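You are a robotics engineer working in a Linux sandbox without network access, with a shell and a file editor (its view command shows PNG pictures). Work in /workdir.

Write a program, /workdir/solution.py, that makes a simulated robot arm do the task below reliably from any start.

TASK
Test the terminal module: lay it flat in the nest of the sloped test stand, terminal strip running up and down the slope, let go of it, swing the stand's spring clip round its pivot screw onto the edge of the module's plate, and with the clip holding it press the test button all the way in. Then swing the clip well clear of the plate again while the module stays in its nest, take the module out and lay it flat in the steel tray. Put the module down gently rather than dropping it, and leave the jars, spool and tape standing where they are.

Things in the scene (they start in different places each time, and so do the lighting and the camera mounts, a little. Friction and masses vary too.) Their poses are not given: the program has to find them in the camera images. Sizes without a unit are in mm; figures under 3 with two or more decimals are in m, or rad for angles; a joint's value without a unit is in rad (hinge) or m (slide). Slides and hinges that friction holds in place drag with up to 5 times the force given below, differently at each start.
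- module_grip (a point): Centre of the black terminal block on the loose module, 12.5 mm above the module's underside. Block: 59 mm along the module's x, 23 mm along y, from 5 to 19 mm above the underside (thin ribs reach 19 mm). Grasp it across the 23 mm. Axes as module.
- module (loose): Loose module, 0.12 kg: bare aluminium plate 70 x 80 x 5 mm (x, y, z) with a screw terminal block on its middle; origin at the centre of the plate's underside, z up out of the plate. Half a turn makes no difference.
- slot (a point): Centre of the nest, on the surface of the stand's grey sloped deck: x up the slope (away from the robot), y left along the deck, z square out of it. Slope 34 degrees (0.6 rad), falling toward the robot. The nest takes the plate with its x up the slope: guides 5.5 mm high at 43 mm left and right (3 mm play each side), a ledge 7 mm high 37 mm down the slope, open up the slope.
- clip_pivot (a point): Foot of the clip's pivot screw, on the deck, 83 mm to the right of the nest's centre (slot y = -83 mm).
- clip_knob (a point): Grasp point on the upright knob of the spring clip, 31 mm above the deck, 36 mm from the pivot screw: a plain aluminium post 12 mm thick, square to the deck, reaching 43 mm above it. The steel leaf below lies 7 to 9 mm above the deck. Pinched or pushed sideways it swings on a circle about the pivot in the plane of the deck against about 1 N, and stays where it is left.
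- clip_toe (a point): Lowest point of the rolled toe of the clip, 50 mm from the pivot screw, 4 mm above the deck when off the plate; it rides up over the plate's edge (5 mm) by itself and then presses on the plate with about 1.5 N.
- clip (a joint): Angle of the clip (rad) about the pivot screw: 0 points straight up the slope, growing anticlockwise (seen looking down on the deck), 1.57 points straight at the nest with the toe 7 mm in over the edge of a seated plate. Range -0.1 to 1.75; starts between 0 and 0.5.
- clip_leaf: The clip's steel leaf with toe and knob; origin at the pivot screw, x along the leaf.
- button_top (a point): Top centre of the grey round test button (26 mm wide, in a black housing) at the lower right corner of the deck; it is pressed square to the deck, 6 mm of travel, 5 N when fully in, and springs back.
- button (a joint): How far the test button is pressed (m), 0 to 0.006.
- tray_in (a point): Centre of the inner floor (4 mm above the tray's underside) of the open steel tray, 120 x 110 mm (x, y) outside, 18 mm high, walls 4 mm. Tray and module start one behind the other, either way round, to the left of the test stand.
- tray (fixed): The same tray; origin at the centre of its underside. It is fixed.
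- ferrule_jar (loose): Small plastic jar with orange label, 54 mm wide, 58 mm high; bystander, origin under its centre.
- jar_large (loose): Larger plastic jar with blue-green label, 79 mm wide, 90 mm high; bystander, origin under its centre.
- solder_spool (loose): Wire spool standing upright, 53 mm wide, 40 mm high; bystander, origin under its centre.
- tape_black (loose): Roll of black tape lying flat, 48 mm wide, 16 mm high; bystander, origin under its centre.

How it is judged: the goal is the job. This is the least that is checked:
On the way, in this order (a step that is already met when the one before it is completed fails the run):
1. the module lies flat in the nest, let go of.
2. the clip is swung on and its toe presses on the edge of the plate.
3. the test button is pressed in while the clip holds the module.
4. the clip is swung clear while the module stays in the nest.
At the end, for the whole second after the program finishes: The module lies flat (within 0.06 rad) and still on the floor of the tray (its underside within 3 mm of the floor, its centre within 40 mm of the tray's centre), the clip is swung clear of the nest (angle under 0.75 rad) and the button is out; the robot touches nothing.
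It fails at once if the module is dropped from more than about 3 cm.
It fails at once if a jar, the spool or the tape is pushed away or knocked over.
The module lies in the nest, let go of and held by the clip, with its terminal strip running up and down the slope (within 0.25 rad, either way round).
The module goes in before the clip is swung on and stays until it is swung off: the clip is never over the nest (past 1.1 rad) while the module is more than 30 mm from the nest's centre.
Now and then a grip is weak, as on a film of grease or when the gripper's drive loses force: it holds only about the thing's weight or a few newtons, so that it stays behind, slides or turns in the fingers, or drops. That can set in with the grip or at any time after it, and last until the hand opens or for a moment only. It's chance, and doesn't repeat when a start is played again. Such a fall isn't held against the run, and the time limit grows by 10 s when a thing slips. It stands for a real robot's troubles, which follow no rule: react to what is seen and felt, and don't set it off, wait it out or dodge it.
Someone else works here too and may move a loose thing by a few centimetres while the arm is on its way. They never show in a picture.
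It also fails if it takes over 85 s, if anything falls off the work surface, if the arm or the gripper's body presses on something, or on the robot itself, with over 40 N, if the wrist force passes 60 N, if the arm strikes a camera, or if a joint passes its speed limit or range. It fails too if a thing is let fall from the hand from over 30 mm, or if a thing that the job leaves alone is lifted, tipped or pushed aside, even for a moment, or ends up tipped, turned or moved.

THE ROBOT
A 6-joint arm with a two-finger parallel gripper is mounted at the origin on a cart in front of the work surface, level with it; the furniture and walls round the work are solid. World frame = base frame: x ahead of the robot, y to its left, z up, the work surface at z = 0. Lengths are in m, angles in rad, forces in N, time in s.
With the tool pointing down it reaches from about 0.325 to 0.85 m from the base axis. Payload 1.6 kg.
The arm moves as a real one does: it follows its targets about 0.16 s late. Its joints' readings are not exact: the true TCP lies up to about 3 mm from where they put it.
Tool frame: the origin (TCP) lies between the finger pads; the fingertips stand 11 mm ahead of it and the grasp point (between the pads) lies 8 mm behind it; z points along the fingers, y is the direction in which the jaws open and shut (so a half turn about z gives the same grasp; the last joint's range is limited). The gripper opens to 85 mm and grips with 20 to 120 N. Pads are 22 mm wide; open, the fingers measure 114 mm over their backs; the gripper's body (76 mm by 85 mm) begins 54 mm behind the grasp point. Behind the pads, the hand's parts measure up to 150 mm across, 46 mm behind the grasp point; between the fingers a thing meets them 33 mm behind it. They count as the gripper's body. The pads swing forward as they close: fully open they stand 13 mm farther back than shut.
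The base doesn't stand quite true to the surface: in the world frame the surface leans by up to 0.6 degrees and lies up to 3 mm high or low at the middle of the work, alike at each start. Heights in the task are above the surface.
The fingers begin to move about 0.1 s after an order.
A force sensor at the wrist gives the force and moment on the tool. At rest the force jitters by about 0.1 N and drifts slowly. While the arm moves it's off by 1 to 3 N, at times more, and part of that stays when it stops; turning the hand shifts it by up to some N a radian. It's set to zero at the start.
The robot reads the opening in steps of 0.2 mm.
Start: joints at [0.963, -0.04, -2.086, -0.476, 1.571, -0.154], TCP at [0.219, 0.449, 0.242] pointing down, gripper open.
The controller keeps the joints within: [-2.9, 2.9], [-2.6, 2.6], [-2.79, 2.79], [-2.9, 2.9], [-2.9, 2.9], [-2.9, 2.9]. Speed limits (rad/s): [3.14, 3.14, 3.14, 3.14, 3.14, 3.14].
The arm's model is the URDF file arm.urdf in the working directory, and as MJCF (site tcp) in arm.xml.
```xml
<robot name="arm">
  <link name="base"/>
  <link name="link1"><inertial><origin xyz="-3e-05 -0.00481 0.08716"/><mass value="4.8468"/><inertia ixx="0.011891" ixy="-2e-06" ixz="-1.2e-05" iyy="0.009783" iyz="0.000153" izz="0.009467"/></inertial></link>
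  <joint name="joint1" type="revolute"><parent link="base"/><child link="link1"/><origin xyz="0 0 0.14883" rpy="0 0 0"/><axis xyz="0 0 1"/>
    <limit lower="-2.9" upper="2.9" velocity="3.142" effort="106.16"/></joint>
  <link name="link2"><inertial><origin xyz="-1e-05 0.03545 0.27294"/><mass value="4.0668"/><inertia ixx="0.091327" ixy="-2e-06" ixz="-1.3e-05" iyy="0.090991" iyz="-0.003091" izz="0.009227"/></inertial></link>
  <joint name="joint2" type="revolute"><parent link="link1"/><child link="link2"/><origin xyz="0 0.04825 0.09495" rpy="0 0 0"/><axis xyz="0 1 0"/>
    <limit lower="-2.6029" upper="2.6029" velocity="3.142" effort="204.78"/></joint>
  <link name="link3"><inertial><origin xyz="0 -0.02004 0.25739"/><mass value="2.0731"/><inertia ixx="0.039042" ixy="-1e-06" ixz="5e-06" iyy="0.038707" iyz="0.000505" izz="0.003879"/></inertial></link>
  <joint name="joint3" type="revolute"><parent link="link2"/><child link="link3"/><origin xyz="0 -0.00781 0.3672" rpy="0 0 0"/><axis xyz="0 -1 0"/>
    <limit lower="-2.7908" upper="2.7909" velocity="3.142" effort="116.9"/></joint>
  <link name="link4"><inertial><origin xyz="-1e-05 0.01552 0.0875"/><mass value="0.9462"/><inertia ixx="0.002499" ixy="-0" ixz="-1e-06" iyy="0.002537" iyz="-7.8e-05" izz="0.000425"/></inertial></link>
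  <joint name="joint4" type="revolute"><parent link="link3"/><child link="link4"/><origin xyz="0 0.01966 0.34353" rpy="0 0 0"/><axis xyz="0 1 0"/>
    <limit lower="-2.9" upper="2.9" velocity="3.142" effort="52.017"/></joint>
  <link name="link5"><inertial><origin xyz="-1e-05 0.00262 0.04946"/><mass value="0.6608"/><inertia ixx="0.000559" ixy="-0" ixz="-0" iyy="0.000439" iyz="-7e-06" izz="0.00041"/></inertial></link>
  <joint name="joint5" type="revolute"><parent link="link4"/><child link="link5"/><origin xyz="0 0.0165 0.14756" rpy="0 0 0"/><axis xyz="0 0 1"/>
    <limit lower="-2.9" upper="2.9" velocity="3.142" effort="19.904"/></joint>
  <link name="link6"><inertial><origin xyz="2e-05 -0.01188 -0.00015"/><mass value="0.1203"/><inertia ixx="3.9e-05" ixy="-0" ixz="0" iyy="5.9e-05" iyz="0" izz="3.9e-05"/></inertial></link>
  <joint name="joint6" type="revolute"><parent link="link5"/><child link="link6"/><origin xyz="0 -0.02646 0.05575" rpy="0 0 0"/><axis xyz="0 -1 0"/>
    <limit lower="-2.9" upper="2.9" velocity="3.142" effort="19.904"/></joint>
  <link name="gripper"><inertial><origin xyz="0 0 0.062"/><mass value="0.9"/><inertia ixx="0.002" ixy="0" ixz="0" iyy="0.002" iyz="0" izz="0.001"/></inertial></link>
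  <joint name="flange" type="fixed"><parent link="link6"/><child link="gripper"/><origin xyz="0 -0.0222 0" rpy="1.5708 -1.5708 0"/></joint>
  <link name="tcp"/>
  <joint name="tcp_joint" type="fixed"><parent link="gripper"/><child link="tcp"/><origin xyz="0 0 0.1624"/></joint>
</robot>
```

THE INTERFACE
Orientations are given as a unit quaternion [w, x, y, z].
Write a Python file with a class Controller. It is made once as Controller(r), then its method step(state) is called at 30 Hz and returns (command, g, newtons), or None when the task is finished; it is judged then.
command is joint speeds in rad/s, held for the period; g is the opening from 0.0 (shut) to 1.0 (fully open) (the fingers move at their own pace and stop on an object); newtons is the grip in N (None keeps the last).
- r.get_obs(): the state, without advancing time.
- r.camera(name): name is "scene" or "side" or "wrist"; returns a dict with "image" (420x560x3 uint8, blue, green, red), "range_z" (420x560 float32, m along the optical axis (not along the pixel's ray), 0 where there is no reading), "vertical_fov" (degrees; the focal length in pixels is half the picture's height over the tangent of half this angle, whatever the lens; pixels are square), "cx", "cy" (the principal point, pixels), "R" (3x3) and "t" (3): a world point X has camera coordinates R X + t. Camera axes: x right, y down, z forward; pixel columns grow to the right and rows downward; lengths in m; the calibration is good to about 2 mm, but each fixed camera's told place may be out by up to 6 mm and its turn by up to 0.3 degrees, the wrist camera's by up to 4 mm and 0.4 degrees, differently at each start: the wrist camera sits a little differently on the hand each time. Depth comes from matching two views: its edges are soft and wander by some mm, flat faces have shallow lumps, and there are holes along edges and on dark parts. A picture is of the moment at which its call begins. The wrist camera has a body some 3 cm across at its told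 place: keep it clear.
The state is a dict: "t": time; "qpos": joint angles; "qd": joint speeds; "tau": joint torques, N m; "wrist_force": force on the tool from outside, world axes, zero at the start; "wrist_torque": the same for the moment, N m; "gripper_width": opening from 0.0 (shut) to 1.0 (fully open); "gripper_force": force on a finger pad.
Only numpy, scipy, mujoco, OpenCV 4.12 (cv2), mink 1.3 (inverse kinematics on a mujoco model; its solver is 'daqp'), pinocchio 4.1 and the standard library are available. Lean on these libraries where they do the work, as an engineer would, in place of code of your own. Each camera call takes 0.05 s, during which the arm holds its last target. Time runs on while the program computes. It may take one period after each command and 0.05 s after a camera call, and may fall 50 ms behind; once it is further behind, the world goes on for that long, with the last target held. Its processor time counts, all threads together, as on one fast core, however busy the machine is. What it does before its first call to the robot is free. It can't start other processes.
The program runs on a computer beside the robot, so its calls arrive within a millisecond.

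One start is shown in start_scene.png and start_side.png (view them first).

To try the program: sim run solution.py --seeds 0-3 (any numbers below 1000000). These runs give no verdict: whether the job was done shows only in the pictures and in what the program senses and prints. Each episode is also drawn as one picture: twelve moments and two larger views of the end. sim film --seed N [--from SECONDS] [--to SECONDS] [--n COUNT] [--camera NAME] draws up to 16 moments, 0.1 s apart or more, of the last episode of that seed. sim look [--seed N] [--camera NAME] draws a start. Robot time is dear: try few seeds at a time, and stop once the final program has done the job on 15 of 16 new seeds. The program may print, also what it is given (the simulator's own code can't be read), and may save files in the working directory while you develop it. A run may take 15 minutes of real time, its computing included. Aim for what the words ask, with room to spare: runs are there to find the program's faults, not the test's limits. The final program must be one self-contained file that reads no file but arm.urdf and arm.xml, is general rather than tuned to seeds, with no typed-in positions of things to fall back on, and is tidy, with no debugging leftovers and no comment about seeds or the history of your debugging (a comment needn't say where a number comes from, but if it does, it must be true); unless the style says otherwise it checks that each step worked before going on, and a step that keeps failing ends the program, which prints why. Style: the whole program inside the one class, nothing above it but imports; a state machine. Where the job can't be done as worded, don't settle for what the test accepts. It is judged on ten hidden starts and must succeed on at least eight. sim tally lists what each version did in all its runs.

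View /workdir/start_scene.png

View /workdir/start_side.png

```bash
cd /workdir; ls -la; cat arm.xml; sim --help; nproc; python -V
```

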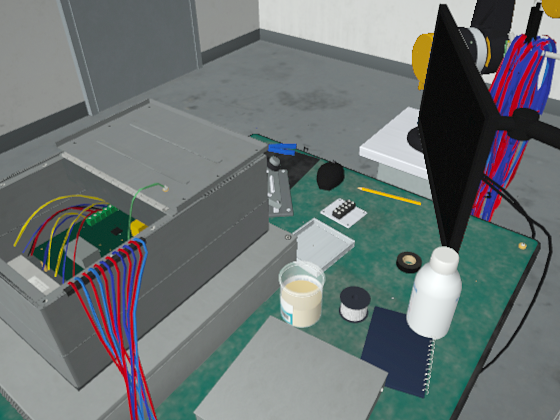

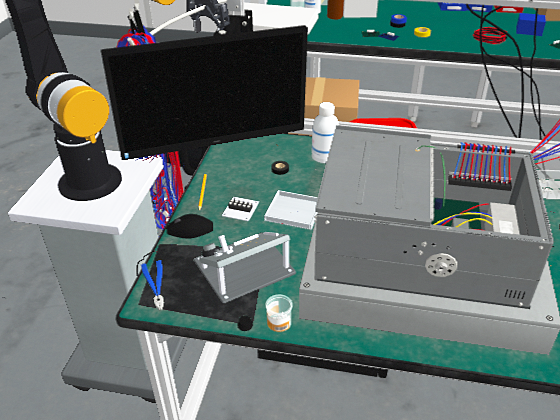

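```text
total 720
drwxr-xr-x  3 agent agent   4096 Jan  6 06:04 .
drwxr-xr-x 23 root  root    4096 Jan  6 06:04 ..
-rw-r--r--  1 agent agent   3058 Jan  1  1970 arm.urdf
-rw-r--r--  1 agent agent   2099 Jan  1  1970 arm.xml
drwxr-xr-x  2 agent agent   4096 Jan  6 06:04 pics
-rw-r--r--  1 agent agent 323154 Jan  1  1970 start_scene.png
-rw-r--r--  1 agent agent 389335 Jan  1  1970 start_side.png
<mujoco model="arm">
  <compiler angle="radian" eulerseq="XYZ"/>
  <worldbody>
    <body name="link1" pos="0 0 0.14883" euler="0 0 0">
      <joint name="joint1" axis="0 0 1" range="-2.9 2.9" armature="0.575"/>
      <inertial pos="-3e-05 -0.00481 0.08716" mass="4.8468" fullinertia="0.011891 0.009783 0.009467 -2e-06 -1.2e-05 0.000153"/>
      <body name="link2" pos="0 0.04825 0.09495" euler="0 0 0">
        <joint name="joint2" axis="0 1 0" range="-2.6029 2.6029" armature="0.982"/>
        <inertial pos="-1e-05 0.03545 0.27294" mass="4.0668" fullinertia="0.091327 0.090991 0.009227 -2e-06 -1.3e-05 -0.003091"/>
        <body name="link3" pos="0 -0.00781 0.3672" euler="0 0 0">
          <joint name="joint3" axis="0 -1 0" range="-2.7908 2.7909" armature="0.412"/>
          <inertial pos="0 -0.02004 0.25739" mass="2.0731" fullinertia="0.039042 0.038707 0.003879 -1e-06 5e-06 0.000505"/>
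          <body name="link4" pos="0 0.01966 0.34353" euler="0 0 0">
            <joint name="joint4" axis="0 1 0" range="-2.9 2.9" armature="0.0703"/>
            <inertial pos="-1e-05 0.01552 0.0875" mass="0.9462" fullinertia="0.002499 0.002537 0.000425 -0 -1e-06 -7.8e-05"/>
            <body name="link5" pos="0 0.0165 0.14756" euler="0 0 0">
              <joint name="joint5" axis="0 0 1" range="-2.9 2.9" armature="0.0204"/>
              <inertial pos="-1e-05 0.00262 0.04946" mass="0.6608" fullinertia="0.000559 0.000439 0.00041 -0 -0 -7e-06"/>
              <body name="link6" pos="0 -0.02646 0.05575" euler="0 0 0">
                <joint name="joint6" axis="0 -1 0" range="-2.9 2.9" armature="0.0141"/>
                <inertial pos="2e-05 -0.01188 -0.00015" mass="0.1203" fullinertia="3.9e-05 5.9e-05 3.9e-05 -0 0 0"/>
                <body name="gripper" pos="0 -0.0222 0" euler="1.5708 -1.5708 0">
                  <inertial pos="0 0 0.062" mass="0.9" diaginertia="0.002 0.002 0.001"/>
                  <site name="tcp" pos="0 0 0.1624"/>
                </body>
              </body>
            </body>
          </body>
        </body>
      </body>
    </body>
  </worldbody>
</mujoco>usage: sim [-h] {run,look,film,tally} ...

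positional arguments:
  {run,look,film,tally}

options:
  -h, --help            show this help message and exit
4
Python 3.13.15
```

```bash
cd /workdir; sim run --help; sim look --help; sim film --help; sim tally --help; ls pics; for s in 0 1 2; do sim look --seed $s; done; sim look --seed 0 --camera wrist; ls pics
```

```text
usage: sim run [-h] [--seeds SEEDS] [--film] program

positional arguments:
  program

options:
  -h, --help     show this help message and exit
  --seeds SEEDS
  --film
usage: sim look [-h] [--seed SEED] [--camera CAMERA]

options:
  -h, --help       show this help message and exit
  --seed SEED
  --camera CAMERA
usage: sim film [-h] [--seed SEED] [--from START] [--to STOP] [--n N]
                [--camera CAMERA]

options:
  -h, --help       show this help message and exit
  --seed SEED
  --from START
  --to STOP
  --n N
  --camera CAMERA
usage: sim tally [-h] [program]

positional arguments:
  program

options:
  -h, --help  show this help message and exit
picture: /workdir/pics/look_1.png
picture: /workdir/pics/look_2.png
picture: /workdir/pics/look_3.png
picture: /workdir/pics/look_4.png
look_1.png
look_2.png
look_3.png
look_4.png
```

View /workdir/pics/look_1.png

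View /workdir/pics/look_2.png

View /workdir/pics/look_4.png

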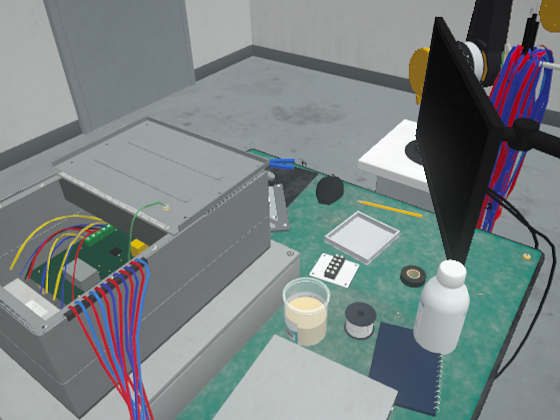

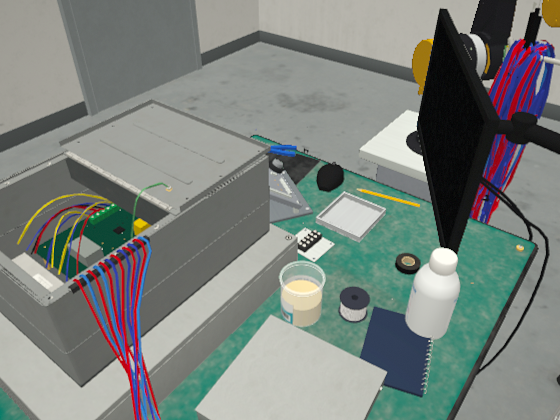

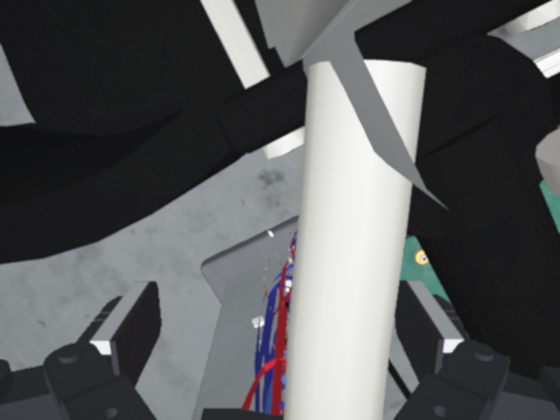

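```bash
cd /workdir; mkdir -p dev data; cat > dev/dump.py <<'E'
import numpy as np, pickle, time, os
class Controller:
    def __init__(s,r): s.r=r
    def step(s,st):
        d={n:s.r.camera(n) for n in ("scene","side","wrist")}
        d['st']=st
        k=len([f for f in os.listdir('/workdir/data') if f.startswith('start')])
        pickle.dump(d,open(f'/workdir/data/start{k}.pkl','wb'))
        print(st)
        for n in ("scene","side","wrist"):
            c=d[n]; print(n,c['vertical_fov'],c['cx'],c['cy'],-np.array(c['R']).T@c['t'],np.array(c['R']))
        return None
E
sim run dev/dump.py --seeds 0-2; ls data; python -c "import matplotlib; print(matplotlib.__version__)"
```

```text
seed 0: ran (1.45 s)
  peaks (forces smoothed over 0.04 s; joint_speed as a share of its limit): {'wrist_N': 0.01, 'joint_speed': 0.0}
  printed:
    {'t': 0.0, 'qpos': array([ 0.96435187, -0.03977732, -2.08869363, -0.47343794,  1.57231927,
           -0.15381033]), 'qd': array([ 0.00105726, -0.00070672, -0.00211258, -0.00041588, -0.00190328,
           -0.00013932]), 'tau': array([-8.02483585e-02, -1.98362784e+01,  1.65360800e+01, -4.28962500e+00,
           -6.87589620e-03,  5.55686565e-03]), 'wrist_force': array([0., 0., 0.]), 'wrist_torque': array([-2.77938275e-05, -3.91068032e-04,  2.36561120e-04]), 'gripper_force': 0.0, 'gripper_width': 0.9988992974238876}
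    scene 47.40412253156962 280.24700434052266 206.13279325277662 [1.17034632 0.33619753 0.67621187] [[-0.58614884  0.81015718 -0.00865342]
     [ 0.48399193  0.34156286 -0.80565912]
     [-0.64975484 -0.47642434 -0.59231621]]
    side 39.36278540106205 284.78351941017536 211.63040136290724 [ 0.73161666 -1.14309363  0.89668213] [[ 0.98606883  0.16494063 -0.0215139 ]
     [ 0.0842499  -0.60676866 -0.790401  ]
     [-0.1434232   0.77757725 -0.6122119 ]]
    wrist 55.45179225884918 282.4443524881105 204.53706627035245 [0.2525671  0.51330883 0.3710781 ] [[ 0.89936618 -0.43719484 -0.00107219]
     [-0.41774229 -0.86006803  0.29287262]
     [-0.12896455 -0.26295183 -0.95615087]]
seed 1: ran (1.45 s)
  peaks (forces smoothed over 0.04 s; joint_speed as a share of its limit): {'wrist_N': 0.01, 'joint_speed': 0.0}
  printed:
    {'t': 0.0, 'qpos': array([ 0.96435672, -0.03977287, -2.08870039, -0.47344276,  1.57232064,
           -0.1537975 ]), 'qd': array([-0.0004016 ,  0.00032167, -0.00180143,  0.00037433,  0.00215628,
            0.00170143]), 'tau': array([-7.72311934e-02, -1.98545232e+01,  1.65429663e+01, -4.28755876e+00,
            8.49890564e-03,  1.29480950e-02]), 'wrist_force': array([0., 0., 0.]), 'wrist_torque': array([0.0045327 , 0.00302163, 0.00170797]), 'gripper_force': 0.0, 'gripper_width': 0.9988992974238876}
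    scene 47.40412253156962 280.24700434052266 206.13279325277662 [1.18652916 0.35456845 0.67890562] [[-0.60840098  0.79359658  0.00726041]
     [ 0.4850355   0.37905632 -0.78807161]
     [-0.62816304 -0.47594198 -0.61554075]]
    side 39.36278540106205 284.78351941017536 211.63040136290724 [ 0.74930035 -1.13822231  0.91983315] [[ 0.98203711  0.18827128 -0.01253149]
     [ 0.11011831 -0.62578264 -0.77218524]
     [-0.15322229  0.75693462 -0.63527389]]
    wrist 55.45179225884918 282.4443524881105 204.53706627035245 [0.25256423 0.51331065 0.37107875] [[ 0.89936618 -0.43719484 -0.00107219]
     [-0.41774229 -0.86006803  0.29287262]
     [-0.12896455 -0.26295183 -0.95615087]]
seed 2: ran (1.45 s)
  peaks (forces smoothed over 0.04 s; joint_speed as a share of its limit): {'wrist_N': 0.01, 'joint_speed': 0.0}
  printed:
    {'t': 0.0, 'qpos': array([ 0.96436325, -0.03977271, -2.08869727, -0.47343839,  1.57231537,
           -0.15379361]), 'qd': array([-0.00066468, -0.00099548,  0.00134161,  0.0012233 ,  0.00113406,
           -0.00169054]), 'tau': array([-8.01983760e-02, -1.98667876e+01,  1.65355363e+01, -4.28990237e+00,
           -5.61341871e-03, -1.00307669e-02]), 'wrist_force': array([0., 0., 0.]), 'wrist_torque': array([-6.95821009e-05,  6.58502407e-04,  4.96572353e-04]), 'gripper_force': 0.0, 'gripper_width': 0.9988992974238876}
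    scene 47.40412253156962 280.24700434052266 206.13279325277662 [1.16571899 0.33585292 0.68482269] [[-0.61359488  0.78947632  0.01511494]
     [ 0.47603908  0.38512262 -0.79061202]
     [-0.62999057 -0.47792018 -0.61213085]]
    side 39.36278540106205 284.78351941017536 211.63040136290724 [ 0.75435783 -1.14324934  0.9148719 ] [[ 0.98571561  0.16774467 -0.01504844]
     [ 0.09004532 -0.60041609 -0.79460201]
     [-0.14232558  0.78189657 -0.60694413]]
    wrist 55.45179225884918 282.4443524881105 204.53706627035245 [0.2525623  0.51330873 0.37108105] [[ 0.89936618 -0.43719484 -0.00107219]
     [-0.41774229 -0.86006803  0.29287262]
     [-0.12896455 -0.26295183 -0.95615087]]
3 run
start0.pkl
start1.pkl
start2.pkl
Traceback (most recent call last):
  File "<string>", line 1, in <module>
    import matplotlib; print(matplotlib.__version__)
    ^^^^^^^^^^^^^^^^^
ModuleNotFoundError: No module named 'matplotlib'
```

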